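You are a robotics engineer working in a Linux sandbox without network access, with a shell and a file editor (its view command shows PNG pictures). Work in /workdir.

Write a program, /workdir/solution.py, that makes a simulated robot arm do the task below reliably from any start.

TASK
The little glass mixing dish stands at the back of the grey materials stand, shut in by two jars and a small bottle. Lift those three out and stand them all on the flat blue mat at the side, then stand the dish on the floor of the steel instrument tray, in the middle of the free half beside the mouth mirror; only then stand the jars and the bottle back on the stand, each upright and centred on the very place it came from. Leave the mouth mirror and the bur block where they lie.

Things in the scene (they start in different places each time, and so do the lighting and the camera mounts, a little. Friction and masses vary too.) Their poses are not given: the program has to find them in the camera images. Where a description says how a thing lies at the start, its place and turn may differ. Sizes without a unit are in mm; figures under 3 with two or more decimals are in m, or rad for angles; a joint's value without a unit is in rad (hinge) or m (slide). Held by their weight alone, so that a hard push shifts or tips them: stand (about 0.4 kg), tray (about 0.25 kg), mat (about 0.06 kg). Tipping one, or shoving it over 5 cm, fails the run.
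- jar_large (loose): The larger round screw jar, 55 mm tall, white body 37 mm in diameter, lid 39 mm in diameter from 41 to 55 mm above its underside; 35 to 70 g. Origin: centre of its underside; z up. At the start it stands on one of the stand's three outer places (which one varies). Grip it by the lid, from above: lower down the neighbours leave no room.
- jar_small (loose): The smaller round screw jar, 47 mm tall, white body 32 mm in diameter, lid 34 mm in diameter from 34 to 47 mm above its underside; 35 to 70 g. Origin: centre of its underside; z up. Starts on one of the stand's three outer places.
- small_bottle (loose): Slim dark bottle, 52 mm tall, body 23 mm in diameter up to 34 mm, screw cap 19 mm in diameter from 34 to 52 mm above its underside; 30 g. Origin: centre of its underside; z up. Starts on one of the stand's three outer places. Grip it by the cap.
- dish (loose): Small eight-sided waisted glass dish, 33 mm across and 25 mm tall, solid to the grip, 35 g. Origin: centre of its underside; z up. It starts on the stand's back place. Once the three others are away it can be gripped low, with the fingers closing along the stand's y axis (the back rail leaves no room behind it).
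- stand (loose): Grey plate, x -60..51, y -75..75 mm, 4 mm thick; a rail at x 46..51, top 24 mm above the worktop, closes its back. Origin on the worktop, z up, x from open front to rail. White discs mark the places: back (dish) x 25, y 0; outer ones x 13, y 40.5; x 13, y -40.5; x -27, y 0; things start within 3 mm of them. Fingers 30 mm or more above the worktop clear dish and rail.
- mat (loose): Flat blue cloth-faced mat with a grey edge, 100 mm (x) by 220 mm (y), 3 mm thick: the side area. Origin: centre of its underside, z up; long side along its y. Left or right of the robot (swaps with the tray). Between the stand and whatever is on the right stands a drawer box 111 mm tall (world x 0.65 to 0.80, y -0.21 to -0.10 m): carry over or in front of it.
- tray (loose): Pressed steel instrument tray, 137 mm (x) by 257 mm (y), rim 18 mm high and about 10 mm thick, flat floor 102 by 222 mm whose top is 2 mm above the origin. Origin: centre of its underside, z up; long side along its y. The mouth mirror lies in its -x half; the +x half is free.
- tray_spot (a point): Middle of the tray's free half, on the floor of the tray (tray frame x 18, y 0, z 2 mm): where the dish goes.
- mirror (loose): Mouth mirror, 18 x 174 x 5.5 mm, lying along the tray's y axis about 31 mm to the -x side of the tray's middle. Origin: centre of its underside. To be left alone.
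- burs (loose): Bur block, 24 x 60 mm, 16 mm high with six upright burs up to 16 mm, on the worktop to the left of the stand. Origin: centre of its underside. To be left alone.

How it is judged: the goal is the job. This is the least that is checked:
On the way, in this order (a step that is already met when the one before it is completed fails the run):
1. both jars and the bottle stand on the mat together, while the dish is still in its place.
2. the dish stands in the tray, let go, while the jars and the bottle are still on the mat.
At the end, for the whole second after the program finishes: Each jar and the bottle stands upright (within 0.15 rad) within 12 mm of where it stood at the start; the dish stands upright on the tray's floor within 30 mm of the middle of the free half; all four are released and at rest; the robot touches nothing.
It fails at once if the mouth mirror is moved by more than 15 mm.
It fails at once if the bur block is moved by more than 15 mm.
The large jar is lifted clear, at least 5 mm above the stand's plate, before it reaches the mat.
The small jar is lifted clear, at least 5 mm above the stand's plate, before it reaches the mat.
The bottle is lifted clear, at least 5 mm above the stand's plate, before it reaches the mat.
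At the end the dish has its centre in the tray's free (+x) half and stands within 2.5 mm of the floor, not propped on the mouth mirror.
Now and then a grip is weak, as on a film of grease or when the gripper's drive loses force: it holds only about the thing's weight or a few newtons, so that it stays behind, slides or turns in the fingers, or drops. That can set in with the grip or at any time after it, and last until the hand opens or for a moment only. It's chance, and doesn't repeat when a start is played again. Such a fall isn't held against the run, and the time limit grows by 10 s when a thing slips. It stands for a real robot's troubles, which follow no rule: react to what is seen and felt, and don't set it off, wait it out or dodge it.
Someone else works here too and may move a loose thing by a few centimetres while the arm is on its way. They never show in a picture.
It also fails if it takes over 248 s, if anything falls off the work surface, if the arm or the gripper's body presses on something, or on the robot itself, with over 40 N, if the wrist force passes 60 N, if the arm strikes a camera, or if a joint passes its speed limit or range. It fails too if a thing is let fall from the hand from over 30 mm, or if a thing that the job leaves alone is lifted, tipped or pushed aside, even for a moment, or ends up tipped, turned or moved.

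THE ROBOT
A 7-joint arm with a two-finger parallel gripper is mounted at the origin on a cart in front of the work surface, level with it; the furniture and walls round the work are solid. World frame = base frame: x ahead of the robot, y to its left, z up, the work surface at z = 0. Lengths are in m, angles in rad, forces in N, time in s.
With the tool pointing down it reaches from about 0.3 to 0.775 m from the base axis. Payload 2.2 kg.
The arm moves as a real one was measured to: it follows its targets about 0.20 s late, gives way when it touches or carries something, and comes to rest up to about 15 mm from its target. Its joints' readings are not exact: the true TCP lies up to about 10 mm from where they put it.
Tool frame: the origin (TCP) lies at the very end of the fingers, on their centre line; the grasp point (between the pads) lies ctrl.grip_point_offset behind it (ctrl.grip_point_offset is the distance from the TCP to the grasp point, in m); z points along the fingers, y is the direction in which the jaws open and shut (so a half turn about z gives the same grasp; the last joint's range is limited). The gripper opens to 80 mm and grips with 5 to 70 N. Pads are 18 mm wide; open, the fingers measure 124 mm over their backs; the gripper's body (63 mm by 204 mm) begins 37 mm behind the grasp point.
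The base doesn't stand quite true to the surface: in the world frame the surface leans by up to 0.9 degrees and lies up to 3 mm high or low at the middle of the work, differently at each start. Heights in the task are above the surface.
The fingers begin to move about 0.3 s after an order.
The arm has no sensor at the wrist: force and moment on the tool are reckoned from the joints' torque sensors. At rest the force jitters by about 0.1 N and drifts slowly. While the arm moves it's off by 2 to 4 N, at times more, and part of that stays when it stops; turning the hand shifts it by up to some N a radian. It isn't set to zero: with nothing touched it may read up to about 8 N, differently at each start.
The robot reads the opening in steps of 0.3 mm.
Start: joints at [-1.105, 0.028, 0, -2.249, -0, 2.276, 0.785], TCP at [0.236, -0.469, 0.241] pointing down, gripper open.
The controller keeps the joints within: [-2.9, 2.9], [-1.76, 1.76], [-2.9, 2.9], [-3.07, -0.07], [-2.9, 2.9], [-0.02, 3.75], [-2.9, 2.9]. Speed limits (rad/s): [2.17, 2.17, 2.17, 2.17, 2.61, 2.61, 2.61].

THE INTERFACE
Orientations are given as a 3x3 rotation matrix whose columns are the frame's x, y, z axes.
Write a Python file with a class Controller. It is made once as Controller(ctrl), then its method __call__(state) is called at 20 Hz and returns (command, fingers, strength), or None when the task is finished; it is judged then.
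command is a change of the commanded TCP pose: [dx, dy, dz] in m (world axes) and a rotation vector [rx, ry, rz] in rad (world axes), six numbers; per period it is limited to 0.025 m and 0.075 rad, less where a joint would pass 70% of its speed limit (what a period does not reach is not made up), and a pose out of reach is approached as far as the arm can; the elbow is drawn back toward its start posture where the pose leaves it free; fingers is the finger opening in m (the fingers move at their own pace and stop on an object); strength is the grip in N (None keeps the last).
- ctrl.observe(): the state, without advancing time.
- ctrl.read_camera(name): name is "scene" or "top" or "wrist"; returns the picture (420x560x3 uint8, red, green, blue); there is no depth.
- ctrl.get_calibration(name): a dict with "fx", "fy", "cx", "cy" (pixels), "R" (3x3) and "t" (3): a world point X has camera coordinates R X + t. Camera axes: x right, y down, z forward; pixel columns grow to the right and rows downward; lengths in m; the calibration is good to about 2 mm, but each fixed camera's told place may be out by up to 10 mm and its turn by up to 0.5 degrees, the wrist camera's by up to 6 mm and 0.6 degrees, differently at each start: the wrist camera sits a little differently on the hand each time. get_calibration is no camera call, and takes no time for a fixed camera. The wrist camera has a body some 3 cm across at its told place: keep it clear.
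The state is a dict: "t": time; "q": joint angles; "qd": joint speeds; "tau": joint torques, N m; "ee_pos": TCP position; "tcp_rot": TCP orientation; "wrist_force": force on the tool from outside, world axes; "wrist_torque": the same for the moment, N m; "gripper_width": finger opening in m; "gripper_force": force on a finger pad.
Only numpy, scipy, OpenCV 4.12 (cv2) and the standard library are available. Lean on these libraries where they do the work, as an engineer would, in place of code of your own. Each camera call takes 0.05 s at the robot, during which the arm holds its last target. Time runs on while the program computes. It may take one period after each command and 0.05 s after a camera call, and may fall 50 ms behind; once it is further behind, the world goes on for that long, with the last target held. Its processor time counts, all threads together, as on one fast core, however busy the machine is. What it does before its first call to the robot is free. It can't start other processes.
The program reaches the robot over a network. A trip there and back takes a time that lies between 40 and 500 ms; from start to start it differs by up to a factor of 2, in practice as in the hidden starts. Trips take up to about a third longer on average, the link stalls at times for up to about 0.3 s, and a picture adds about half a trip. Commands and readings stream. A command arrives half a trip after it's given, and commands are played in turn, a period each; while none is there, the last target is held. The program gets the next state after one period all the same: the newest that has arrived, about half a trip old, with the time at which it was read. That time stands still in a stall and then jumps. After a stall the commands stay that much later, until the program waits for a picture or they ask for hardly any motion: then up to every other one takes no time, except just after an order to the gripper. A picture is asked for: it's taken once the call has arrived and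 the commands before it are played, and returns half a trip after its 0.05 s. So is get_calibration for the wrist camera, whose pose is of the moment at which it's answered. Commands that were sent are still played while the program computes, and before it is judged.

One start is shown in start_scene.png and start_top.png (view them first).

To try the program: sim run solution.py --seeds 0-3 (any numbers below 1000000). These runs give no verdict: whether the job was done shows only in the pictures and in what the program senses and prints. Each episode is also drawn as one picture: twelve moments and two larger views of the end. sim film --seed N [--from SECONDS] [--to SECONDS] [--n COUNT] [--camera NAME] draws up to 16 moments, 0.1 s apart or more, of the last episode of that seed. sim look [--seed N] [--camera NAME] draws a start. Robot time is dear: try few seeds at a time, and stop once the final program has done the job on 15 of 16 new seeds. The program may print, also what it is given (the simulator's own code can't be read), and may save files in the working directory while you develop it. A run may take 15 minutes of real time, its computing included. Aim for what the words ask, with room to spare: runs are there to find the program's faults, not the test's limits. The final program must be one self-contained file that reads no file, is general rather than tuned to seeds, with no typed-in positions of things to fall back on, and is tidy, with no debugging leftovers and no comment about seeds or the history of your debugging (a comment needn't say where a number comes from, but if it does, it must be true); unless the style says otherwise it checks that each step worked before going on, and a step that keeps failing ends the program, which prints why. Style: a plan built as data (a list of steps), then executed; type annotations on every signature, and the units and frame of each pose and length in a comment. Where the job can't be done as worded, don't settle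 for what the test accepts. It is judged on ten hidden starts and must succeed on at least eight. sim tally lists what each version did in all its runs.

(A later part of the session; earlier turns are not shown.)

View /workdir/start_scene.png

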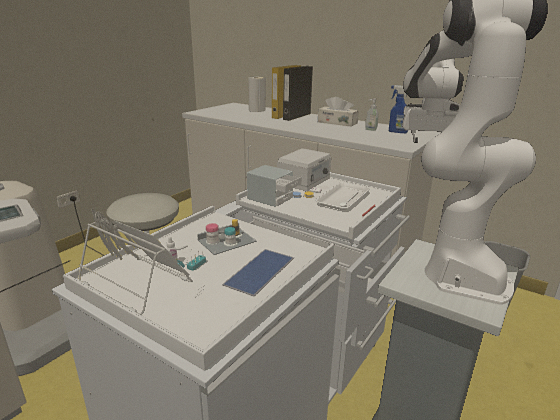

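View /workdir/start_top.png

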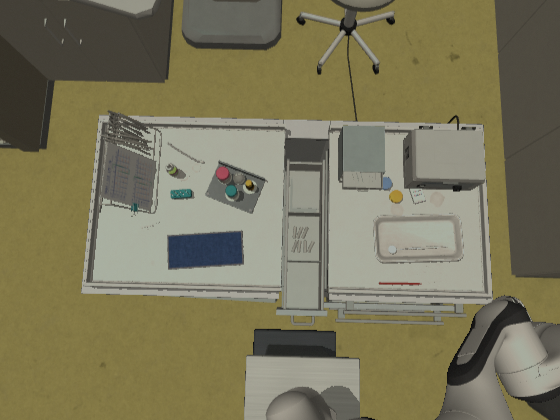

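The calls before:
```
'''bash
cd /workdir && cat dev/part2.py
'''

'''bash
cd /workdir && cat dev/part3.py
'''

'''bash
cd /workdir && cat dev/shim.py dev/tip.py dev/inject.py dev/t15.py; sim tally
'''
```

```text


def blobs(mask: Array, smallest: float, largest: float) -> list[Array]:
    """Centres (pixels) of the mask's patches whose area lies between the limits."""
    for step in (cv2.MORPH_CLOSE, cv2.MORPH_OPEN):
        mask = cv2.morphologyEx(mask, step, np.ones((3, 3), np.uint8))
    _, _, stats, centres = cv2.connectedComponentsWithStats(mask)
    return [c for c, area in zip(centres[1:], stats[1:, cv2.CC_STAT_AREA])
            if smallest <= area <= largest]


def lid_patches(view: View, thing: Thing, near: Array) -> list[Array]:
    """Centres (pixels) of the patches that could be the lid of a thing near a world point."""
    depth = (view.rot @ (near + thing.height * UP) + view.shift)[2]
    area = np.pi * (thing.radius * view.lens[0, 0] / depth) ** 2
    return blobs(view.coloured(thing.hue), 0.15 * area, 5 * area)


@dataclass(frozen=True)
class Fixture:
    """The stand, the mat or the tray. Lengths in m, in its own frame."""

    name: str
    shape: Shape
    x_from: float  # the extent of its flat top
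    x_to: float
    half_y: float
    top: float
    blur: float  # pixels: how soft its edges are in a wrist picture
    contrast: float  # least slope per pixel that counts as one of its edges

    def image(self, view: View) -> Array:
        return view.blueness() if self is MAT else view.shade()


STAND = Fixture("stand", stand_shape, -0.060, 0.051, 0.075, PLATE_TOP, 0.5, 1.0)
MAT = Fixture("mat", mat_shape, -0.050, 0.050, 0.110, MAT_TOP, 0.5, 3.0)
TRAY = Fixture("tray", tray_shape, -0.051, 0.051, 0.111, TRAY_FLOOR, 2.0, 0.3)
FIXTURES = (STAND, MAT, TRAY)


# -------------------------------------------------------------------------------- clearance


@dataclass(frozen=True)
class Block:
    """An upright obstacle: a rectangle of half sizes `half`, grown by `radius`. All in m."""

    pose: Pose  # of the centre of its foot
    half: tuple[float, float]
    height: float
    radius: float = 0.0

    def distance(self, points: Array) -> Array:
        """How far world points are from it, m; negative inside."""
        local = self.pose.to_local(points)
        dx, dy = np.abs(local[..., 0]) - self.half[0], np.abs(local[..., 1]) - self.half[1]
        aside = np.hypot(np.maximum(dx, 0), np.maximum(dy, 0)) + np.minimum(np.maximum(dx, dy), 0)
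        return np.maximum(aside - self.radius, local[..., 2] - self.height)


def keep_out(x0: float, x1: float, y0: float, y1: float, height: float) -> Block:
    """A box between world coordinates, m."""
    return Block(Pose(np.array([x0 + x1, y0 + y1, 0]) / 2), ((x1 - x0) / 2, (y1 - y0) / 2), height)


# The fixed furnishings of the two carts.
FURNITURE = [
    keep_out(0.60, 0.81, -0.22, -0.09, 0.118),  # drawer box with its open drawer
    keep_out(0.62, 0.81, -0.50, -0.28, 0.132),  # appliance beside it
    keep_out(0.56, 0.66, -0.42, -0.21, 0.020),  # lids and dishes in front of these
    keep_out(0.52, 0.82, 0.43, 0.62, 0.170),  # wire rack
    keep_out(0.645, 0.685, 0.375, 0.415, 0.085),  # dropper bottle
    keep_out(0.28, 0.335, -0.55, 0.65, 0.030),  # front rims
    keep_out(0.80, 0.85, -0.55, 0.65, 0.030),  # back rims
]
MARGIN = 0.012  # m kept round the hand and its load on the way


def hand_points(opening: float) -> Array:
    """Points on the fingers, the gripper's body, the camera and the wrist, m, hand frame."""
    fingers = [(x, side * (opening / 2 + y * thick), z)
               for z, thick in ((0, 0.014), (0.018, 0.015), (0.032, 0.021))
               for x, y, side in product((-0.0095, 0, 0.0095), (0, 1), (-1, 1))]
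    body = [*product((-0.031, 0, 0.031), np.linspace(-0.1, 0.1, 9), [0.045]),
            *product((-0.031, 0.031), np.linspace(-0.1, 0.1, 5), [0.09])]
    camera = np.array([0.085, 0.014, 0.090]) + 0.022 * np.vstack([np.eye(3), -np.eye(3)])
    wrist = [(x, y, z) for x, y in ((-0.06, 0), (0.06, 0), (0, -0.06), (0, 0.06)) for z in (0.14, 0.23)]
    return np.vstack([fingers, body, camera, wrist])


def load_points(thing: Thing) -> Array:
    """Points round the underside of a held thing, should it slide down 12 mm; m, hand frame."""
    angles = np.linspace(0, 2 * np.pi, 12, endpoint=False)
    return np.stack([thing.radius * np.cos(angles), thing.radius * np.sin(angles),
                     np.full(12, -thing.grip_height - 0.012)], axis=1)


# A hand pose is six numbers: the TCP (m, world), then yaw, pitch and roll (rad) of the hand
# frame, whose z runs from the TCP up into the wrist and whose x points to the camera's side.
TOOL_TO_HAND = np.diag([1.0, -1.0, -1.0])
PAD_MIDDLE = 0.0088  # m above the TCP


def hand_pose(tcp: Array, yaw: float, pitch: float = 0.0) -> Array:
    return np.array([*tcp, yaw, pitch, 0.0])


def attitude(poses: Array) -> Rotation:
    return Rotation.from_euler("ZYX", poses[..., 3:])


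def grasp_pose(point: Array, yaw: float, pitch: float) -> Array:
    """The hand pose that has a world point (m) between the pads."""
    pose = hand_pose(point, yaw, pitch)
    return hand_pose(point - attitude(pose).apply(PAD_MIDDLE * UP), yaw, pitch)


def in_reach(pose: Array) -> bool:
    """Whether a hand pose lies well inside the arm's reach and its wrist joints' ranges."""
    up_the_hand, outward = attitude(pose).apply(UP), np.array([*pose[:2], 0]) / np.hypot(*pose[:2])
    across = outward - up_the_hand * (outward @ up_the_hand)
    wrist = pose[:3] + 0.219 * up_the_hand - 0.088 * across / np.linalg.norm(across)
    return bool(0.33 < np.linalg.norm(wrist - 0.333 * UP) < 0.69 and outward @ up_the_hand > -0.27
                and -1.45 < pose[3] - bearing(pose) < 3.2)


def clearance(poses: Array, points: Array, blocks: list[Block]) -> Array:
    """For each hand pose, the least distance (m) of hand-frame points from the blocks."""
    world = points @ attitude(poses).as_matrix().transpose(0, 2, 1) + poses[:, None, :3]
    return np.min([block.distance(world).min(axis=1) for block in blocks], axis=0)


def best_yaw(tcp: Array, points: Array, blocks: list[Block], liked: float, free: float) -> float:
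    """The yaw within `free` of `liked` (rad) that leaves the most room, or room enough."""
    turns = np.linspace(-free, free, 25)
    room = clearance(np.array([hand_pose(tcp, liked + turn) for turn in turns]), points, blocks)
    return liked + turns[np.argmax(np.minimum(room, 0.014) - 0.002 * np.abs(turns))]


def route(start: Array, end: Array, points: Array, blocks: list[Block]) -> list[Array]:
    """The lowest, shortest clear way between two hand poses, as legs: up, an arc, down."""
    s = np.linspace(0, 1, 49)[:, None]
    bends = sorted(product(np.arange(-0.24, 0.13, 0.06), np.arange(-0.2, 0.21, 0.1)),
                   key=lambda bend: np.hypot(*bend))
    for rise in (0.0, 0.02, 0.045, 0.08, 0.14):
        line = start + s * (end - start) + hand_pose(rise * UP, 0)
        at_ends = clearance(line[[0, -1]], points, blocks)
        for bend in bends if at_ends.min() > 0.002 else []:
            arc = line + 2 * s * (1 - s) * hand_pose((*bend, 0), 0)
            from_ends = np.linalg.norm(arc[:, None, :2] - arc[[0, -1], :2], axis=2)
            wanted = np.minimum(MARGIN, (at_ends - 0.002 + 0.2 * from_ends).min(axis=1))
            radius = np.hypot(arc[:, 0], arc[:, 1])
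            if (radius.min() > min(0.35, *radius[[0, -1]]) - 0.005 and radius.max() < 0.775
                    and (clearance(arc, points, blocks) >= wanted).all()):
                return [arc[:1], arc, end[None]] if rise else [arc]
    raise StepFailed("there is no clear route")


# -------------------------------------------------------------------------------- the robot

PERIOD = 0.05  # s
GRIP_FORCE = 25.0  # N
FAST, CARRY, LIFT, SLOW = 0.35, 0.22, 0.12, 0.08  # peak TCP speeds, m/s
TURN_SPEED = 1.1  # peak, rad/s
# Joint friction leaves the TCP short of its reach after a downward stroke and beyond it, and
# low, after an upward one. The strokes aim off by these shares of the reach, and by SAG (m).
LEAD_DOWN, LEAD_UP, SAG = 0.007, -0.011, 0.006


class Robot:
    """Motion, gripper and cameras. Poses are hand poses in the world."""

    def __init__(self, ctrl: Any) -> None:
        self.ctrl = ctrl
        self.state: dict[str, Any] = ctrl.observe()
        self.sent = np.zeros(6)  # the pose commanded so far
        self.sent = self.pose()
        self.opening = 0.08  # m, as commanded
        self.held: Optional[float] = None  # width (m) of the thing in the fingers
        told = ctrl.get_calibration("wrist")
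        self.lens = self.intrinsics(told)
        self.mount_rot = told["R"] @ attitude(self.sent).as_matrix()  # hand frame to camera
        self.mount_shift = told["R"] @ self.sent[:3] + told["t"]

    @staticmethod
    def intrinsics(told: dict[str, Any]) -> Array:
        return np.array([[told["fx"], 0, told["cx"]], [0, told["fy"], told["cy"]], [0, 0, 1]])

    def pose(self) -> Array:
        """The measured hand pose."""
        yaw, pitch, roll = Rotation.from_matrix(self.state["tcp_rot"] @ TOOL_TO_HAND).as_euler("ZYX")
        return np.array([*self.state["ee_pos"], self.sent[3] + wrap(yaw - self.sent[3]), pitch, roll])

    def push(self) -> float:
        """Upward force on the tool, N, with the sensor's offset."""
        return float(self.state["wrist_force"][2])

    # Cameras

    def top_view(self) -> View:
        rgb, told = self.ctrl.read_camera("top"), self.ctrl.get_calibration("top")
        self.state = self.ctrl.observe()
        return View(rgb, self.intrinsics(told), told["R"], told["t"], np.zeros(rgb.shape[:2], np.uint8))

    def hand_view(self) -> View:
        """A wrist picture whose "world" is the hand frame."""
        rgb = self.ctrl.read_camera("wrist")
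        self.state = self.ctrl.observe()
        return View(rgb, self.lens, self.mount_rot, self.mount_shift, np.zeros(rgb.shape[:2], np.uint8))

    def wrist_view(self) -> View:
        view = self.hand_view()
        inner = self.state["gripper_width"] / 2
        for side in (-1, 1):
            for lower, upper in (((0, 0), (0.018, 0)), ((0.018, 0), (0.046, 0.004))):
                corners = [(x, side * (inner + y + back), z) for x in (-0.009, 0.009)
                           for y in (0, 0.016) for z, back in (lower, upper)]
                hull = cv2.convexHull(np.rint(view.project(np.array(corners))).astype(np.int32))
                cv2.fillConvexPoly(view.hidden, hull, 1)
        view.hidden[int(view.project(np.array([0.018, 0, 0.046]))[1]):] = 1
        pose = self.pose()
        rot = view.rot @ attitude(pose).as_matrix().T
        return replace(view, rot=rot, shift=view.shift - rot @ pose[:3])

    def calibrate(self) -> None:
        """Correct the wrist camera's told mount by where it sees the finger pads."""
        view = self.hand_view()
        image, shape = view.tinted((0.5, 0.5, 0)), pads_shape(self.state["gripper_width"])
        starts = [search(view, image, shape, z * UP, (0.012, 0.012), np.zeros(1), 0.0005)[0]
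                  for z in (-0.005, 0.0, 0.005)]
        pads, share = max((refine(view, image, shape, start, (5, 3, 2), 0.02, 3) for start in starts),
                          key=lambda fit: fit[1])
        if share < 0.6:
            raise StepFailed("the wrist camera does not show the finger pads")
        self.mount_shift = self.mount_shift + self.mount_rot @ pads.pos
        self.mount_rot = self.mount_rot @ Rotation.from_rotvec(pads.yaw * UP).as_matrix()

    # Motion

    def send(self, target: Array) -> Action:
        """Command one period's motion; notices when a held thing has left the fingers."""
        turn = (attitude(target) * attitude(self.sent).inv()).as_rotvec()
        command = np.concatenate([target[:3] - self.sent[:3], turn])
        self.sent = target
        yield command, self.opening, GRIP_FORCE
        if self.held is not None and self.state["gripper_width"] < self.held - 0.006:
            self.held = None
            raise GripFailed("it slipped out of the fingers")

    def wait(self, seconds: float) -> Action:
        for _ in range(round(seconds / PERIOD)):
            yield from self.send(self.sent)

    def follow(self, poses: Array, speed: float, guard: float = np.inf) -> Action:
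        """Move smoothly through poses; stop and return True if pushed up by `guard` N."""
        poses = np.vstack([self.sent, poses])
        legs = np.diff(poses, axis=0)
        times = np.hypot(np.linalg.norm(legs[:, :3], axis=1) / speed,
                         np.linalg.norm(legs[:, 3:], axis=1) / TURN_SPEED)
        marks = np.concatenate([[0], np.cumsum(times + 1e-9)])
        ramp = min(0.6, 0.15 + marks[-1])
        clock = np.arange(PERIOD / 2, marks[-1] + ramp, PERIOD)
        pace = np.sin(np.pi / 2 * np.minimum(np.minimum(clock, marks[-1] + ramp - clock) / ramp, 1)) ** 2
        free = self.push()
        for mark in np.cumsum(pace) / pace.sum() * marks[-1]:
            yield from self.send(np.array([np.interp(mark, marks, axis) for axis in poses.T]))
            if self.push() - free > guard:
                return True
        return False

    def shift(self, change: Array, speed: float = SLOW) -> Action:
        """Move the TCP's target by `change` (m, world)."""
        yield from self.follow(self.sent + hand_pose(change, 0), speed)

    def lift(self, z: float) -> Action:
        """From rest, go straight up until the TCP is at height z (m, world)."""
        top = np.array([*self.pose()[:2] * (1 + LEAD_UP), z + SAG, *self.sent[3:]])
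        slack = np.array([*top[:2], min(self.pose()[2] + 0.010, top[2]), *top[3:]])
        yield from self.follow(np.array([slack, top]), LIFT)

    def lower(self, goal: Array) -> Action:
        """Go across to above a hand pose, then straight down to it; stops if it meets something."""
        end = goal * (1 + LEAD_DOWN, 1 + LEAD_DOWN, 1, 1, 1, 1) - hand_pose(0.001 * UP, 0)
        above = np.array([*end[:2], max(self.sent[2] - 0.006, end[2]), *end[3:]])
        yield from self.follow(np.array([above, end]), SLOW, guard=12)

    def still(self) -> bool:
        return bool(np.abs(self.state["qd"]).max() < 0.04)

    def rest(self) -> Action:
        """Wait until the commands have been played and the arm stands still."""
        yield from self.wait(0.3)
        self.ctrl.get_calibration("wrist")  # answered only after the commands before it
        for _ in range(30):
            yield from self.send(self.sent)
            if self.still():
                break

    def look(self) -> Action:
        """Return a wrist picture taken with the arm at rest."""
        yield from self.wait(0.4)
        view = self.wrist_view()
        if not self.still():
            yield from self.rest()
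            view = self.wrist_view()
        return view

    def trim(self, tcp: Array) -> Action:
        """Work off the error with which the TCP rests at a world point (m); False if blocked."""
        for _ in range(2):
            yield from self.rest()
            error = tcp - self.pose()[:3]
            note("trim", -error, self.state["q"])
            if error[2] < -0.006:
                return False
            if np.linalg.norm(error) < 0.003:
                break
            yield from self.shift(error)
        return True

    # Gripper

    def fingers(self, opening: float) -> Action:
        """Order an opening (m) and wait until the fingers have stopped."""
        self.held, self.opening = None, opening
        start, widths = self.state["gripper_width"], {}
        for _ in range(60):
            yield from self.send(self.sent)
            now, width = self.state["t"], self.state["gripper_width"]
            widths[now] = width
            earlier = [w for t, w in widths.items() if t < now - 0.15]
            stopped = earlier and abs(earlier[-1] - width) < 0.0004 and abs(width - start) > 0.002
            if stopped or abs(width - opening) < 0.0012:
                break
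```

```text


# ---------------------------------------------------------------------- what is known to be where

WORK_CENTRE, WORK_SPAN = np.array([0.56, 0.03, 0.0]), (0.22, 0.47)  # m, world: both cart tops
GAP = 0.07  # m: there is no worktop where world |y| is less than this
# Parts of the cart tops without fixed clutter: x from, x to, y from, y to in m, world.
BARE = ((0.40, 0.60, 0.13, 0.40), (0.40, 0.45, 0.40, 0.53), (0.40, 0.53, -0.46, -0.13))
BUR_HUE = 90


class Scene:
    """The latest pose (world) of everything, and how to measure it again."""

    def __init__(self, top: View) -> None:
        """Find everything roughly in a top picture of the start."""
        self.fixtures = {fixture: self.from_top(top, fixture) for fixture in FIXTURES}
        stand = self.fixtures[STAND]
        self.things = {DISH: Pose(stand.to_world(DISH_PLACE))}
        self.fallen: dict[Thing, float] = {}  # how steeply each fallen thing leans, rad
        for thing in LIDDED:
            level = PLATE_TOP + thing.height - 0.003
            spots = [top.on_plane(pixel, level) for pixel in lid_patches(top, thing, stand.pos)]
            spots = [spot for spot in spots if self.support(spot, 0.01) is STAND]
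            fits = [refine(top, top.tinted(thing.tint), vessel_shape(thing),
                           Pose(np.array([*spot[:2], PLATE_TOP])), (2, 2), FIXED, 3) for spot in spots]
            if not fits:
                raise StepFailed(f"the {thing.name} is not on the stand")
            self.things[thing] = max(fits, key=lambda fit: fit[1])[0]
        # Where each stood at the start, m, stand frame.
        self.homes = {thing: stand.to_local(self.things[thing].pos) for thing in LIDDED}
        teal = [top.on_plane(pixel, 0.016) for pixel in blobs(top.coloured(BUR_HUE), 70, 500)]
        self.burs = [Block(Pose(spot * (1, 1, 0)), (0, 0), 0.036, 0.036) for spot in teal
                     if apart(spot, self.things[JAR_SMALL].pos) > 0.025]

    @staticmethod
    def from_top(top: View, fixture: Fixture) -> Pose:
        image, turns = fixture.image(top), np.radians(np.arange(-60, 61, 4))
        rough = search(top, image, fixture.shape, WORK_CENTRE, WORK_SPAN, turns, 0.003)[0]
        pose, share = refine(top, image, fixture.shape, rough, (3, 2), FIXED)
        note("top", fixture.name, pose.pos, np.degrees(pose.yaw), share)
        if share < 0.3:
            raise StepFailed(f"the top camera does not show the {fixture.name}")
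        return pose

    def support(self, point: Array, grown: float = 0.0) -> Optional[Fixture]:
        """The fixture whose flat top, grown by some m, is under a world point."""
        for fixture, pose in self.fixtures.items():
            x, y, _ = pose.to_local(point)
            if fixture.x_from - grown < x < fixture.x_to + grown and abs(y) < fixture.half_y + grown:
                return fixture
        return None

    def worktop(self, point: Array) -> float:
        """Height of the worktop (m, world) at a point, from the fixtures near it."""
        places = [pose.pos for pose in self.fixtures.values()]
        return float(np.average([p[2] for p in places],
                                weights=[1 / (apart(p, point) + 0.01) ** 3 for p in places]))

    def above(self, point: Array, height: float) -> Array:
        """The world point `height` m above the worktop at a place."""
        return np.array([point[0], point[1], self.worktop(point) + height])

    def ground(self, point: Array) -> Array:
        """The point (m, world) on which a thing at this place rests."""
        fixture = self.support(point)
        z = self.fixtures[fixture].pos[2] + fixture.top if fixture else self.worktop(point)
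        return np.array([point[0], point[1], z])

    def flat_spots(self) -> list[Array]:
        """Points (m, world) with flat worktop or mat all round them."""
        grid = [np.array([x, y, 0]) for x0, x1, y0, y1 in BARE
                for x, y in product(np.arange(x0, x1 + 1e-6, 0.025), np.arange(y0, y1, 0.03))]
        return [self.ground(p) for p in grid
                if self.support(p, 0.045) is None or self.support(p, -0.03) is MAT]

    def blocks(self, without: Optional[Thing] = None) -> list[Block]:
        """Everything that stands higher than the stand's plate."""
        stand, tray = self.fixtures[STAND], self.fixtures[TRAY]
        parts = [(stand, 0.0485, 0, (0.0025, 0.075), 0.024),  # rail
                 (tray, -0.031, 0, (0.009, 0.087), 0.008)]  # mouth mirror
        for side in (-1, 1):  # rim
            parts += [(tray, side * 0.060, 0, (0.009, 0.129), 0.018),
                      (tray, 0, side * 0.120, (0.069, 0.009), 0.018)]
        fixed = [replace(block, pose=Pose(self.above(block.pose.pos, 0))) for block in FURNITURE + self.burs]
        return (fixed + [Block(Pose(base.to_world(np.array([x, y, 0])), base.yaw), half, height)
                         for base, x, y, half, height in parts]
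                + [Block(pose, (0, 0), thing.height, thing.height if thing in self.fallen else thing.widest)
                   for thing, pose in self.things.items() if thing is not without])

    def see_fixture(self, view: View, fixture: Fixture, z_doubt: float = 3e-4) -> bool:
        """Measure a fixture in a wrist picture; what stands on it is taken to move with it."""
        old, image = self.fixtures[fixture], fixture.image(view)
        rough = search(view, image, fixture.shape, old.pos, (0.07, 0.07),
                       old.yaw + np.radians(np.arange(-24, 25, 4)), count=3)
        image = cv2.GaussianBlur(image, (0, 0), fixture.blur)
        reach = tuple(pixels + 1.3 * (fixture.blur - 0.5) for pixels in (6, 3, 2))
        fits = [refine(view, image, fixture.shape, start, reach, z_doubt, fixture.contrast)
                for start in [old] + rough]
        new, share = max(fits, key=lambda fit: fit[1] + 0.03 * (fit is fits[0]))
        note("fixture", fixture.name, new.pos, np.degrees(new.yaw), "moved", new.pos - old.pos, "share", [round(f[1], 2) for f in fits])
        if share < 0.5:
            return False
        for thing, pose in self.things.items():
            if self.support(pose.pos) is fixture:
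                self.things[thing] = Pose(new.to_world(old.to_local(pose.pos)), pose.yaw)
        self.fixtures[fixture] = new
        return True

    def see_thing(self, view: View, thing: Thing, within: float = 0.08) -> bool:
        """Measure a thing in a wrist picture, if it is `within` some m of its last place."""
        old = self.things[thing].pos
        fits = self.fit_dish(view, within) if thing is DISH else self.fit_lids(view, thing, within)
        note("fits", thing.name, sorted([(round(f[1], 2), f[2], round(apart(f[0].pos, old) * 1e3)) for f in fits])[::-1][:4])
        fits = [(pose, share, lean) for pose, share, lean in fits
                if share > thing.least_match + min(3 * apart(pose.pos, old), 0.06) and apart(pose.pos, old) < within
                and abs(pose.pos[1]) > GAP - 0.01]
        if not fits:
            return False
        self.things[thing], share, lean = max(fits, key=lambda fit: fit[1])
        note("thing", thing.name, self.things[thing].pos, np.degrees(self.things[thing].yaw), "moved", self.things[thing].pos - old, "share", share, "" if lean is None else f"LYING {lean}")
        self.fallen.pop(thing, None)
        if lean is not None:
            self.fallen[thing] = lean
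        return True

    def fit_dish(self, view: View, within: float) -> list[Sighting]:
        image, slopes, old = view.shade(), view.slopes(), self.things[DISH]
        span, turns = (0.7 * within, 0.7 * within), np.radians(np.arange(0, 45, 5))
        starts = search(view, image, dish_shape, old.pos, (0.005, 0.005), turns, 0.0006)
        for shape in (dish_shape, lit_dish_shape):
            starts += search(view, image, shape, old.pos, span, turns, 0.0007, 1 + round(60 * within))
        fits = []
        for start in starts:
            rim = view.project(start.pos + DISH.height * UP)
            spot = self.ground(view.on_plane(rim, self.ground(start.pos)[2] + DISH.height))
            pose, _ = refine(view, image, dish_shape, Pose(spot, start.yaw), (2, 2), FIXED, 0.7, DISH_OUTER)
            fits += [(p, edge_match(view, slopes, dish_shape, p, DISH_OUTER), None) for p in (pose, Pose(spot, start.yaw))]
        return fits

    def fit_lids(self, view: View, thing: Thing, within: float) -> list[Sighting]:
        """Try each patch of the lid's colour as upright and, failing that, as lying."""
        image, old = view.tinted(thing.tint), self.things[thing].pos
        patches = lid_patches(view, thing, old)

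        def spots(height: float) -> list[Array]:
            points = [view.on_plane(pixel, old[2] + height) for pixel in patches]
            return [self.ground(p) for p in points if apart(p, old) < within
                    and all(block.distance(p * (1, 1, 0)) > -0.02 for block in self.burs)]

        fits = [(*refine(view, image, vessel_shape(thing), Pose(spot), (8, 4, 2), FIXED, 3), None)
                for spot in [self.ground(old)] + spots(thing.height - 0.005)]
        if max(share for _, share, _ in fits) > 0.9 and thing not in self.fallen:
            return fits
        shade, slopes = view.shade(), view.slopes()
        for lean in (0.0, 0.3, 0.55):
            lid, whole = vessel_shape(thing, lean), vessel_shape(thing, lean, True)
            for spot, yaw in product(spots(thing.lid_height(lean)), np.radians(np.arange(0, 360, 45))):
                pose, share = refine(view, image, lid, Pose(spot, yaw), (8, 3), FIXED, 2)
                if share > 0.55:
                    pose, _ = refine(view, shade, whole, pose, (5, 3, 2), FIXED, 0.7, ALL)
                    match = edge_match(view, slopes, whole, pose, ALL)
                    fits.append((pose, 0.3 * share + 0.9 * match - 0.1 * lean, lean))
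        return fits


# --------------------------------------------------------------------------------- the plan


@dataclass(frozen=True, eq=False)
class Move:
    """Stand a thing on the first free one of `spots` (m, fixture frame), within `tolerance` (m)."""

    thing: Thing
    fixture: Fixture
    spots: tuple[Array, ...]
    tolerance: float


@dataclass(frozen=True)
class Check:
    """See in one picture that moves to the same fixture all still hold; redo any that does not."""

    moves: tuple[Move, ...]


def build_plan(scene: Scene) -> list[Move | Check]:
    """The front thing leaves first, for the farthest slot; they return in reverse order."""
    stand, mat = scene.fixtures[STAND], scene.fixtures[MAT]
    order = sorted(LIDDED, key=lambda thing: scene.homes[thing][0])
    slots = sorted(MAT_SLOTS, key=lambda slot: -apart(mat.to_world(slot), stand.pos))
    out = tuple(Move(thing, MAT, (slot, *MAT_SPARE), 0.012) for thing, slot in zip(order, slots))
    dish = Move(DISH, TRAY, (TRAY_SPOT,), 0.012)
    back = tuple(Move(thing, STAND, (scene.homes[thing],), 0.005) for thing in reversed(order))
    return [*out, Check(out), dish, *back, Check(back), Check((dish,))]


# ---------------------------------------------------------------------------- carrying it out

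# Heights in m above the worktop.
HOVER = 0.085  # of the TCP when the empty hand travels and looks
SURVEY = 0.16  # of the TCP for a wide view
CARRY_HEIGHT = 0.040  # of a carried thing's underside
# A fallen thing is gripped with the hand pitched so (rad), and stands after a quarter turn back.
RIGHTING_PITCH = np.radians(30)
ATTEMPTS = 5


class Job:
    """Executes the plan, measuring before each grip and set-down and checking after it."""

    def __init__(self, robot: Robot) -> None:
        self.robot = robot
        self.scene: Scene

    def report(self, text: str) -> None:
        print(f"{self.robot.state['t']:5.1f} s  {text}")

    def run(self) -> Action:
        try:
            yield from self.survey()
            for step in build_plan(self.scene):
                yield from self.move(step) if isinstance(step, Move) else self.check(step)
            self.report("done")
        except StepFailed as failure:
            self.report(f"gave up: {failure}")

    def survey(self) -> Action:
        """Find everything, and note where the jars and the bottle stand."""
        self.scene = scene = Scene(self.robot.top_view())
        self.robot.calibrate()
        stand_from_top = scene.fixtures[STAND].pos
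        for fixture in sorted((MAT, TRAY), key=lambda f: scene.fixtures[f].pos[1]) + [STAND]:
            view = yield from self.overlook(fixture)
        offset = scene.fixtures[STAND].pos - stand_from_top
        if np.hypot(*offset[:2]) < 0.03:
            scene.burs = [replace(block, pose=Pose(block.pose.pos + offset)) for block in scene.burs]
        # The wrist camera's places are finer, but only hold for things not moved since the start.
        changes = {thing: scene.fixtures[STAND].to_local(scene.things[thing].pos) - scene.homes[thing]
                   for thing in LIDDED if scene.see_thing(view, thing)}
        small = {thing: change for thing, change in changes.items() if np.hypot(*change[:2]) < 0.009}
        bias = np.mean(list(small.values()), axis=0) if small else 0
        for thing in LIDDED:
            scene.homes[thing] = scene.homes[thing] + small.get(thing, bias)
            note("home", thing.name, scene.homes[thing], changes.get(thing))
            if thing not in small:
                self.report(f"the {thing.name} is not seen where it started")

    def move(self, step: Move) -> Action:
        reason = ""
        for attempts_left in range(ATTEMPTS, -1, -1):
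            try:
                yield from self.locate(step.thing)
                miss = self.miss(step)
                if miss < step.tolerance:
                    self.report(f"the {step.thing.name} stands on the {step.fixture.name}, "
                                f"{miss * 1000:.1f} mm from its spot")
                    return
                reason = "it does not stand on its spot"
                if attempts_left and step.thing in self.scene.fallen:
                    yield from self.stand_up(step.thing)
                elif attempts_left:
                    in_hand = yield from self.pick(step.thing)
                    yield from self.place(step, in_hand)
            except GripFailed as failure:
                reason = str(failure)
                self.report(f"{step.thing.name}: {reason}")
                yield from self.back_off(step.thing)
        raise StepFailed(f"the {step.thing.name} was not put on the {step.fixture.name}: {reason}")

    def check(self, step: Check) -> Action:
        for _ in range(2):
            view = yield from self.overlook(step.moves[0].fixture)
            doubtful = [move for move in step.moves if not self.scene.see_thing(view, move.thing)
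                        or self.miss(move) > move.tolerance + 0.001]
            for move in doubtful:
                yield from self.move(move)
            if not doubtful or len(step.moves) == 1:
                break

    def miss(self, step: Move) -> float:
        """How far (m) the thing stands from the nearest of the step's spots."""
        place = self.scene.fixtures[step.fixture].to_local(self.scene.things[step.thing].pos)
        return np.inf if step.thing in self.scene.fallen else min(apart(place, s) for s in step.spots)

    # Getting about and looking

    def travel(self, goal: Array, load: Optional[Thing] = None) -> Action:
        """Go to a hand pose by a clear route."""
        robot = self.robot
        points = hand_points(robot.opening) if load is None else np.vstack(
            [hand_points(2 * load.radius), load_points(load)])
        legs = route(robot.sent, goal, points, self.scene.blocks(load))
        note("route", len(legs), legs[0][0], legs[len(legs) // 2][24], goal)
        for leg in legs:
            yield from robot.follow(leg, CARRY if load else FAST)

    def overlook(self, fixture: Fixture, load: Optional[Thing] = None) -> Action:
        """Measure a fixture from high up, and return the picture."""
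        for offset in ((-0.025, 0, 0), (-0.06, 0.03, 0), (0.01, -0.03, 0)):
            spot = self.scene.above(self.scene.fixtures[fixture].pos + offset, SURVEY)
            if self.robot.sent[2] < spot[2] - 0.02:
                yield from self.robot.shift(0.03 * UP, FAST)
            yield from self.travel(hand_pose(spot, 0), load)
            view = yield from self.robot.look()
            if self.scene.see_fixture(view, fixture, 0.01):
                return view
        raise StepFailed(f"the wrist camera does not show the {fixture.name}")

    def locate(self, thing: Thing) -> Action:
        """End hovering over a thing, turned to grip it, with its pose freshly measured."""
        robot, scene = self.robot, self.scene
        robot.opening = thing.opening
        for _ in range(6):
            expected, was_lying = scene.things[thing], thing in scene.fallen
            goal = hand_pose(scene.above(expected.pos, HOVER), self.grip_yaw(thing, expected))
            if np.linalg.norm(goal[:3] - robot.sent[:3]) > 0.02 or abs(goal[3:] - robot.sent[3:]).max() > 0.2:
                yield from self.travel(goal)
            view = yield from robot.look()
            if fixture := scene.support(expected.pos):
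                scene.see_fixture(view, fixture)
            if not scene.see_thing(view, thing):
                yield from self.look_for(thing)
                continue
            pose, lying = scene.things[thing], thing in scene.fallen
            if (apart(pose.pos, expected.pos) < 0.01 and lying == was_lying
                    and not (lying and abs(wrap(pose.yaw - expected.yaw)) > 0.2)):
                return
        raise StepFailed(f"the {thing.name} could not be measured")

    def look_for(self, thing: Thing) -> Action:
        """Search the cart tops, outward from where the thing was last."""
        scene, last = self.scene, self.scene.things[thing].pos
        self.report(f"looking for the {thing.name}")
        places = [np.array([x, y, 0]) for x, y in product((0.42, 0.60), (-0.38, -0.18, 0.17, 0.36))]
        for place in [last - (0.025, 0, 0)] + sorted(places, key=lambda p: apart(p, last)):
            yield from self.travel(hand_pose(scene.above(place, SURVEY), 0))
            view = yield from self.robot.look()
            scene.things[thing] = Pose(scene.ground(place + (0.025, 0, 0)))
            if scene.see_thing(view, thing, 0.25):
                return
        raise StepFailed(f"the {thing.name} is nowhere on the worktop")

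    def grip_yaw(self, thing: Thing, pose: Pose) -> float:
        """The hand's yaw (rad, world) that leaves the fingers most room round a thing."""
        if thing in self.scene.fallen:
            turn = wrap(pose.yaw - bearing(pose.pos))  # the camera sees it best from its top end
            return bearing(pose.pos) + (turn if -1.4 < turn < 2.6 else wrap(turn + np.pi))
        liked, free = 0.5 * bearing(pose.pos), np.pi / 2
        if thing is DISH and (fixture := self.scene.support(pose.pos)):
            liked, free = self.scene.fixtures[fixture].yaw, 0.6
        return best_yaw(pose.pos + thing.grip_height * UP, hand_points(thing.opening),
                        self.scene.blocks(thing), liked, free)

    # Gripping and setting down

    def pick(self, thing: Thing) -> Action:
        """From the hover, grip and lift an upright thing; returns its origin (m, hand frame)."""
        robot, scene = self.robot, self.scene
        yaw = self.grip_yaw(thing, scene.things[thing])
        yield from robot.lower(hand_pose(scene.things[thing].pos + thing.grip_height * UP, yaw))
        for trims_left in (2, 1, 0):
            scene.see_thing((yield from robot.look()), thing, 0.008 if thing is DISH else 0.06)
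            error = scene.things[thing].pos + thing.grip_height * UP - robot.pose()[:3]
            note("grip error", -error)
            if thing in scene.fallen or error[2] < -0.006 or np.hypot(*error[:2]) > 0.01:
                raise GripFailed("it is not between the fingers")
            if np.linalg.norm(error) < 0.0035 or not trims_left:
                break
            yield from robot.shift(error)
        yield from self.close_on(thing)
        hand = robot.pose()
        in_hand = attitude(hand).inv().apply(scene.things[thing].pos - hand[:3]) * (1, 0, 1)
        note("in hand", in_hand)
        yield from robot.lift(scene.worktop(hand[:3]) + CARRY_HEIGHT - in_hand[2])
        return in_hand

    def close_on(self, thing: Thing) -> Action:
        robot = self.robot
        yield from robot.fingers(0.0)
        width = robot.state["gripper_width"]
        note("width", width * 1e3, robot.state["gripper_force"])
        if not 2 * thing.radius - 0.005 < width < 2 * thing.widest + 0.004:
            yield from robot.fingers(thing.opening)
            raise GripFailed(f"the fingers closed to {width * 1000:.0f} mm")
        if robot.state["gripper_force"] < 0.3 * GRIP_FORCE:
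            yield from robot.fingers(thing.opening)
            raise GripFailed("the grip is weak")
        robot.held = width

    def free_spot(self, step: Move) -> Array:
        """The first of the step's spots (m, world) with room for its thing, or the roomiest."""
        spots = self.scene.fixtures[step.fixture].to_world(np.array(step.spots))
        room = np.min([block.distance(spots + 0.005 * UP) for block in self.scene.blocks(step.thing)], axis=0)
        return spots[np.argmax(np.minimum(room - step.thing.widest, 0.02))]

    def place(self, step: Move, in_hand: Array) -> Action:
        """Carry the held thing (origin at in_hand: m, hand frame) to its spot and set it down."""
        robot, scene, thing = self.robot, self.scene, step.thing
        del scene.things[thing]
        for last_look in (False, True):
            spot = self.free_spot(step)
            yaw = self.grip_yaw(thing, Pose(spot))
            yield from self.travel(hand_pose(scene.above(spot, CARRY_HEIGHT - in_hand[2]), yaw), thing)
            seen = scene.see_fixture((yield from robot.look()), step.fixture)
            if last_look or seen and apart(self.free_spot(step), spot) < 0.008:
                break
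            self.report(f"the {step.fixture.name} is not seen where it was")
            yield from self.overlook(step.fixture, thing)
        spot = self.free_spot(step)
        yield from robot.lower(hand_pose(spot - Pose(spot, yaw).turn(in_hand) + 0.005 * UP, yaw))
        for _ in range(2 if step.fixture is STAND else 0):
            scene.see_fixture((yield from robot.look()), STAND)
            spot = self.free_spot(step)
            error = (spot - attitude(robot.pose()).apply(in_hand) - robot.pose()[:3]) * (1, 1, 0)
            note("low", -error)
            if np.linalg.norm(error) > 0.012:
                yield from robot.lift(scene.worktop(spot) + CARRY_HEIGHT - in_hand[2])
                yield from self.travel(hand_pose(scene.above(spot, CARRY_HEIGHT - in_hand[2]), yaw), thing)
                yield from robot.lower(hand_pose(spot - Pose(spot, yaw).turn(in_hand) + 0.005 * UP, yaw))
            elif np.linalg.norm(error) > 0.0015:
                yield from robot.shift(error)
            else:
                break
        yield from self.set_down(thing, Pose(spot))

    def set_down(self, thing: Thing, pose: Pose) -> Action:
        """From just above its new pose, go down until the thing bears, let go and rise."""
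        robot = self.robot
        for depth in (0.011, 0.006, 0.006, 0.006):
            yield from robot.shift(-depth * UP, 0.025)
            yield from robot.rest()
            pressed = robot.pose()[2] - robot.sent[2]  # the arm gives way by this much
            note("touch", robot.pose()[:3] - pose.pos, pressed * 1e3)
            if pressed > 0.0045:
                break
        self.scene.things[thing] = pose
        robot.held, robot.opening = None, thing.opening
        yield from robot.shift(max(pressed - 0.002, 0) * UP)
        yield from robot.fingers(thing.opening)
        yield from robot.lift(self.scene.worktop(pose.pos) + HOVER)

    # Recovering

    def back_off(self, thing: Thing) -> Action:
        """After a failed grip or a slip: rise clear, and expect the thing under the hand."""
        robot, scene = self.robot, self.scene
        scene.things.setdefault(thing, Pose(scene.ground(robot.pose()[:3])))
        yield from robot.rest()
        yield from robot.lift(max(robot.pose()[2], scene.worktop(robot.pose()[:3]) + HOVER + 0.01))
        yield from robot.fingers(thing.opening)

    def stand_up(self, thing: Thing) -> Action:
        """Stand a fallen thing up by a quarter turn of the hand; first lay it where that fits."""
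        robot, scene = self.robot, self.scene
        pose, blocks = scene.things[thing], scene.blocks(thing)
        points = hand_points(thing.opening)
        lean = scene.fallen[thing]
        axis = (thing.lid_height(lean) + 0.002) * UP  # where it is gripped, from its origin
        heading = bearing(pose.pos) + wrap(pose.yaw - bearing(pose.pos))
        grip = grasp_pose(pose.pos + axis, heading, RIGHTING_PITCH)
        spots = sorted(scene.flat_spots(), key=lambda spot: apart(spot, pose.pos))
        if lean == 0 and in_reach(grip) and clearance(grip[None], points, blocks)[0] > 0.006:
            self.report(f"standing the {thing.name} up")
            middle = thing.lid_middle * UP
            options = [(Pose(spot), grasp_pose(spot + middle, bearing(spot) + turn, RIGHTING_PITCH - np.pi / 2))
                       for spot in spots for turn in np.radians((90, 120, 150))]
            needs = np.array([goal for _, goal in options])
        else:
            self.report(f"laying the {thing.name} where it can be stood up")
            grip = grasp_pose(pose.pos + axis, self.grip_yaw(thing, pose), 0)
            flip = wrap(grip[3] - heading)
            laid = [Pose(spot, bearing(spot) + turn) for spot in spots for turn in np.radians((90, 45, 0, -30))]
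            options = [(new, grasp_pose(new.pos + axis, wrap(new.yaw + flip - 0.7) + 0.7, 0)) for new in laid]
            needs = np.array([grasp_pose(new.pos + thing.widest * UP, new.yaw, RIGHTING_PITCH) for new in laid])
        room = np.minimum.reduce([
            clearance(needs, points, blocks), clearance(np.array([goal for _, goal in options]), points, blocks),
            *[block.distance(np.array([new.pos for new, _ in options])) - 0.04 for block in blocks]])
        fitting = (option for option, need, gap in zip(options, needs, room)
                   if gap > 0.015 and in_reach(need) and in_reach(option[1]))
        new, goal = next(fitting, (None, None))
        if new is None:
            raise StepFailed(f"there is no room to stand the {thing.name} up")
        note("righting", grip, goal)
        yield from self.travel(grip + hand_pose(0.09 * UP, 0))
        yield from robot.lower(grip)
        if not (yield from robot.trim(grip[:3])):
            raise GripFailed("the fingers are blocked")
        yield from self.close_on(thing)
        yield from robot.lift(grip[2] + 0.09)
        del scene.things[thing]
        yield from self.travel(np.array([*goal[:2], robot.sent[2] + 0.02, *goal[3:]]), thing)
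        yield from robot.lower(goal + hand_pose(0.008 * UP, 0))
        yield from robot.trim(goal[:3] + 0.008 * UP)
        yield from self.set_down(thing, new)
        if goal[4]:
            del scene.fallen[thing]
            yield from robot.shift(0.03 * UP)


class Controller:
    """Hands the job's commands to the robot, one per period."""

    def __init__(self, ctrl: Any) -> None:
        self.robot = Robot(ctrl)
        self.commands = Job(self.robot).run()

    def __call__(self, state: dict[str, Any]) -> Optional[Command]:
        self.robot.state = state
        return next(self.commands, None)
```

```text

# ---- dev recording
import pickle, os, time, traceback
_C=[None];_N=[0];_F={}
def _put(kind,x):
    if not _F:
        n=f"data/r{int(time.time()*10)%10**7:07d}_{os.getpid()%10}{int(time.time()*1e4)%100:02d}";_print('saved',n);_F.update(p=open(n+'.pkl','wb'),t=open(n+'.txt','w'))
    pickle.dump((kind,x),_F['p']);_F['p'].flush()
    if kind=='notes':_F['t'].write(x+'\n');_F['t'].flush()
def note(*a):
    f=lambda x:(np.array2string(np.round(x*1e3,1),suppress_small=True,max_line_width=300) if isinstance(x,np.ndarray) else f'{x:.2f}' if isinstance(x,float) else str(x))
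    _put('notes',f"{_C[0].robot.state['t']:.2f} "+' '.join(map(f,a)))
_print=print
def print(*a): _print(*a); note('PRINT',*a)
for _n in('wrist_view','top_view'):
    def _w(f,n):
        def g(self):
            v=f(self);_put('pics',(n,self.state,v.rgb,v.lens,v.rot,v.shift,v.hidden));note('PIC',_N[0],n);_N[0]+=1;return v
        return g
    setattr(Robot,_n,_w(getattr(Robot,_n),_n))
_Base=Controller
class Controller(_Base):
    def __init__(s,ctrl):
        _C[0]=s;super().__init__(ctrl)
    def __call__(s,st):
        try:c=super().__call__(st)
        except Exception: _print(traceback.format_exc());c=None
        _put('log',(st,s.robot.sent,s.robot.opening))
        return c

# ---- dev: tip each vessel over once instead of placing it
_place=Job.place;_done=set();_rng=np.random.default_rng()
def _tip(self,step,in_hand):
    th=step.thing;r,sc=self.robot,self.scene
    if th is DISH: raise StepFailed('test over')
    if th in _done:
        yield from _place(self,step,in_hand);return
    _done.add(th);del sc.things[th]
    for _ in range(500):
        p=np.array([_rng.uniform(.42,.62),_rng.choice([-1,1,1])*_rng.uniform(.16,.4),0]);y=bearing(p)+_rng.uniform(-1.4,1.6)
        g=hand_pose(sc.ground(p)+.045*UP,y,_rng.choice([-.8,.7]))
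        if in_reach(g) and clearance(g[None],np.vstack([hand_points(.06),load_points(th)]),sc.blocks())[0]>.02 and sc.support(p,.03) is not TRAY:break
    print('tip',th.name,np.round(g,2))
    yield from r.shift(.06*UP);yield from self.travel(g+hand_pose(.08*UP,0),th);yield from r.lower(g);yield from r.rest();yield from r.fingers(.07)
    raise GripFailed('tipped')
Job.place=_tip

# ---- dev fault injection: let go in mid-carry, unknown to the job
_Rec=Controller
class Controller(_Rec):
    n=0;since=None;until=-1;k=0
    def __call__(s,st):
        c=super().__call__(st);s.k+=1
        if c is None:return c
        if s.robot.held is None:s.since=None
        elif s.since is None:s.since=s.k;s.n+=1
        if s.since is not None and s.n in DROPS and s.k-s.since==round(DROPS[s.n]/0.05):s.until=s.k+4;s.w=s.robot.held+0.002;print('inject',s.n,np.round(s.robot.sent[:3],3))
        return (c[0],s.w,c[2]) if s.k<=s.until else c
exec(open('dev/lib.py').read())
import re
TH={t.name:t for t in LIDDED}
EX={**{('816',i):'0 thing small jar [448 -376 -1] LYING' for i in(8,9,11)},**{('955',i):'0 thing bottle [510 195 2] LYING' for i in(14,15,16)}}
for f in sys.argv[1:]:
    R,V=load(f);sc=Scene(V[0]);pic=0;worst=[];ups=[]
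    for n in R['notes']:
        w=n.split()
        if w[1]=='PIC':pic=int(w[2])
        if w[1] in('fixture','thing'):m=re.search(r'\[(.*?)\] ?(\S*)',n);P=Pose(np.array(m[1].split(),float)/1e3)
        if w[1]=='fixture':sc.fixtures[{x.name:x for x in FIXTURES}[w[2]]]=Pose(P.pos,np.radians(float(m[2])))
        if w[1]=='fits' and (f[-7:-4],pic) in EX:
            n=EX[f[-7:-4],pic];w=n.split();P=Pose(np.array(re.search(r'\[(.*?)\]',n)[1].split(),float)/1e3)
        if w[1]=='thing' and w[2]!='dish':
            th=TH[n.split('thing ')[1].split(' [')[0]];sc.things[th]=P;sc.fallen={th:0};t=time.process_time();F=sc.fit_lids(V[pic],th,.08);t=round(time.process_time()-t,2)
            up=max(x[1] for x in F if x[2] is None);L=sorted([(round(x[1],2),round(np.degrees(wrap(x[0].yaw))),round(apart(x[0].pos,P.pos)*1e3),x[2]) for x in F if x[2] is not None])[::-1]
            if 'LYING' in n:
                U=[]
                for l in L:
                    if all(abs(wrap(l[1]-u[1],360))>12 or abs(l[2]-u[2])>6 for u in U):U.append(l)
                print('  LYING',pic,th.name,'up',round(up,2),U[:4],t)
            else:
                ups.append((round(up,2),pic,th.name))
                if L:worst.append((L[0][0],round(up,2),pic,th.name))
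    print(f,'false lying',sorted(worst)[::-1][:3],'weak upright',sorted(ups)[:3])
version 1, probe.py: 1 runs, on seeds 4; peak wrist force 0 N, highest fall 0 mm, largest shift of a thing to be left alone 0 mm
version 2, dev/probe1.py: 2 runs, on seeds 4-5; peak wrist force 1 N, highest fall 0 mm, largest shift of a thing to be left alone 0 mm
version 3, dev/run.py: 1 runs, on seeds 5; peak wrist force 8 N, highest fall 0 mm, largest shift of a thing to be left alone 553 mm
version 4, dev/run.py: 1 runs, on seeds 4; peak wrist force 11 N, highest fall 0 mm, largest shift of a thing to be left alone 2 mm
version 5, dev/run.py: 2 runs, on seeds 0-1; peak wrist force 5 N, highest fall 0 mm, largest shift of a thing to be left alone 8 mm
version 6, dev/run.py: 4 runs, on seeds 10-13; peak wrist force 6 N, highest fall 0 mm, largest shift of a thing to be left alone 245 mm
version 7, dev/drop.py: 2 runs, on seeds 11-12; peak wrist force 74 N, highest fall 118 mm, largest shift of a thing to be left alone 257 mm
version 8, dev/drop.py: 2 runs, on seeds 14-15; peak wrist force 4 N, highest fall 7 mm, largest shift of a thing to be left alone 648 mm
The program as it stands hasn't run.
```

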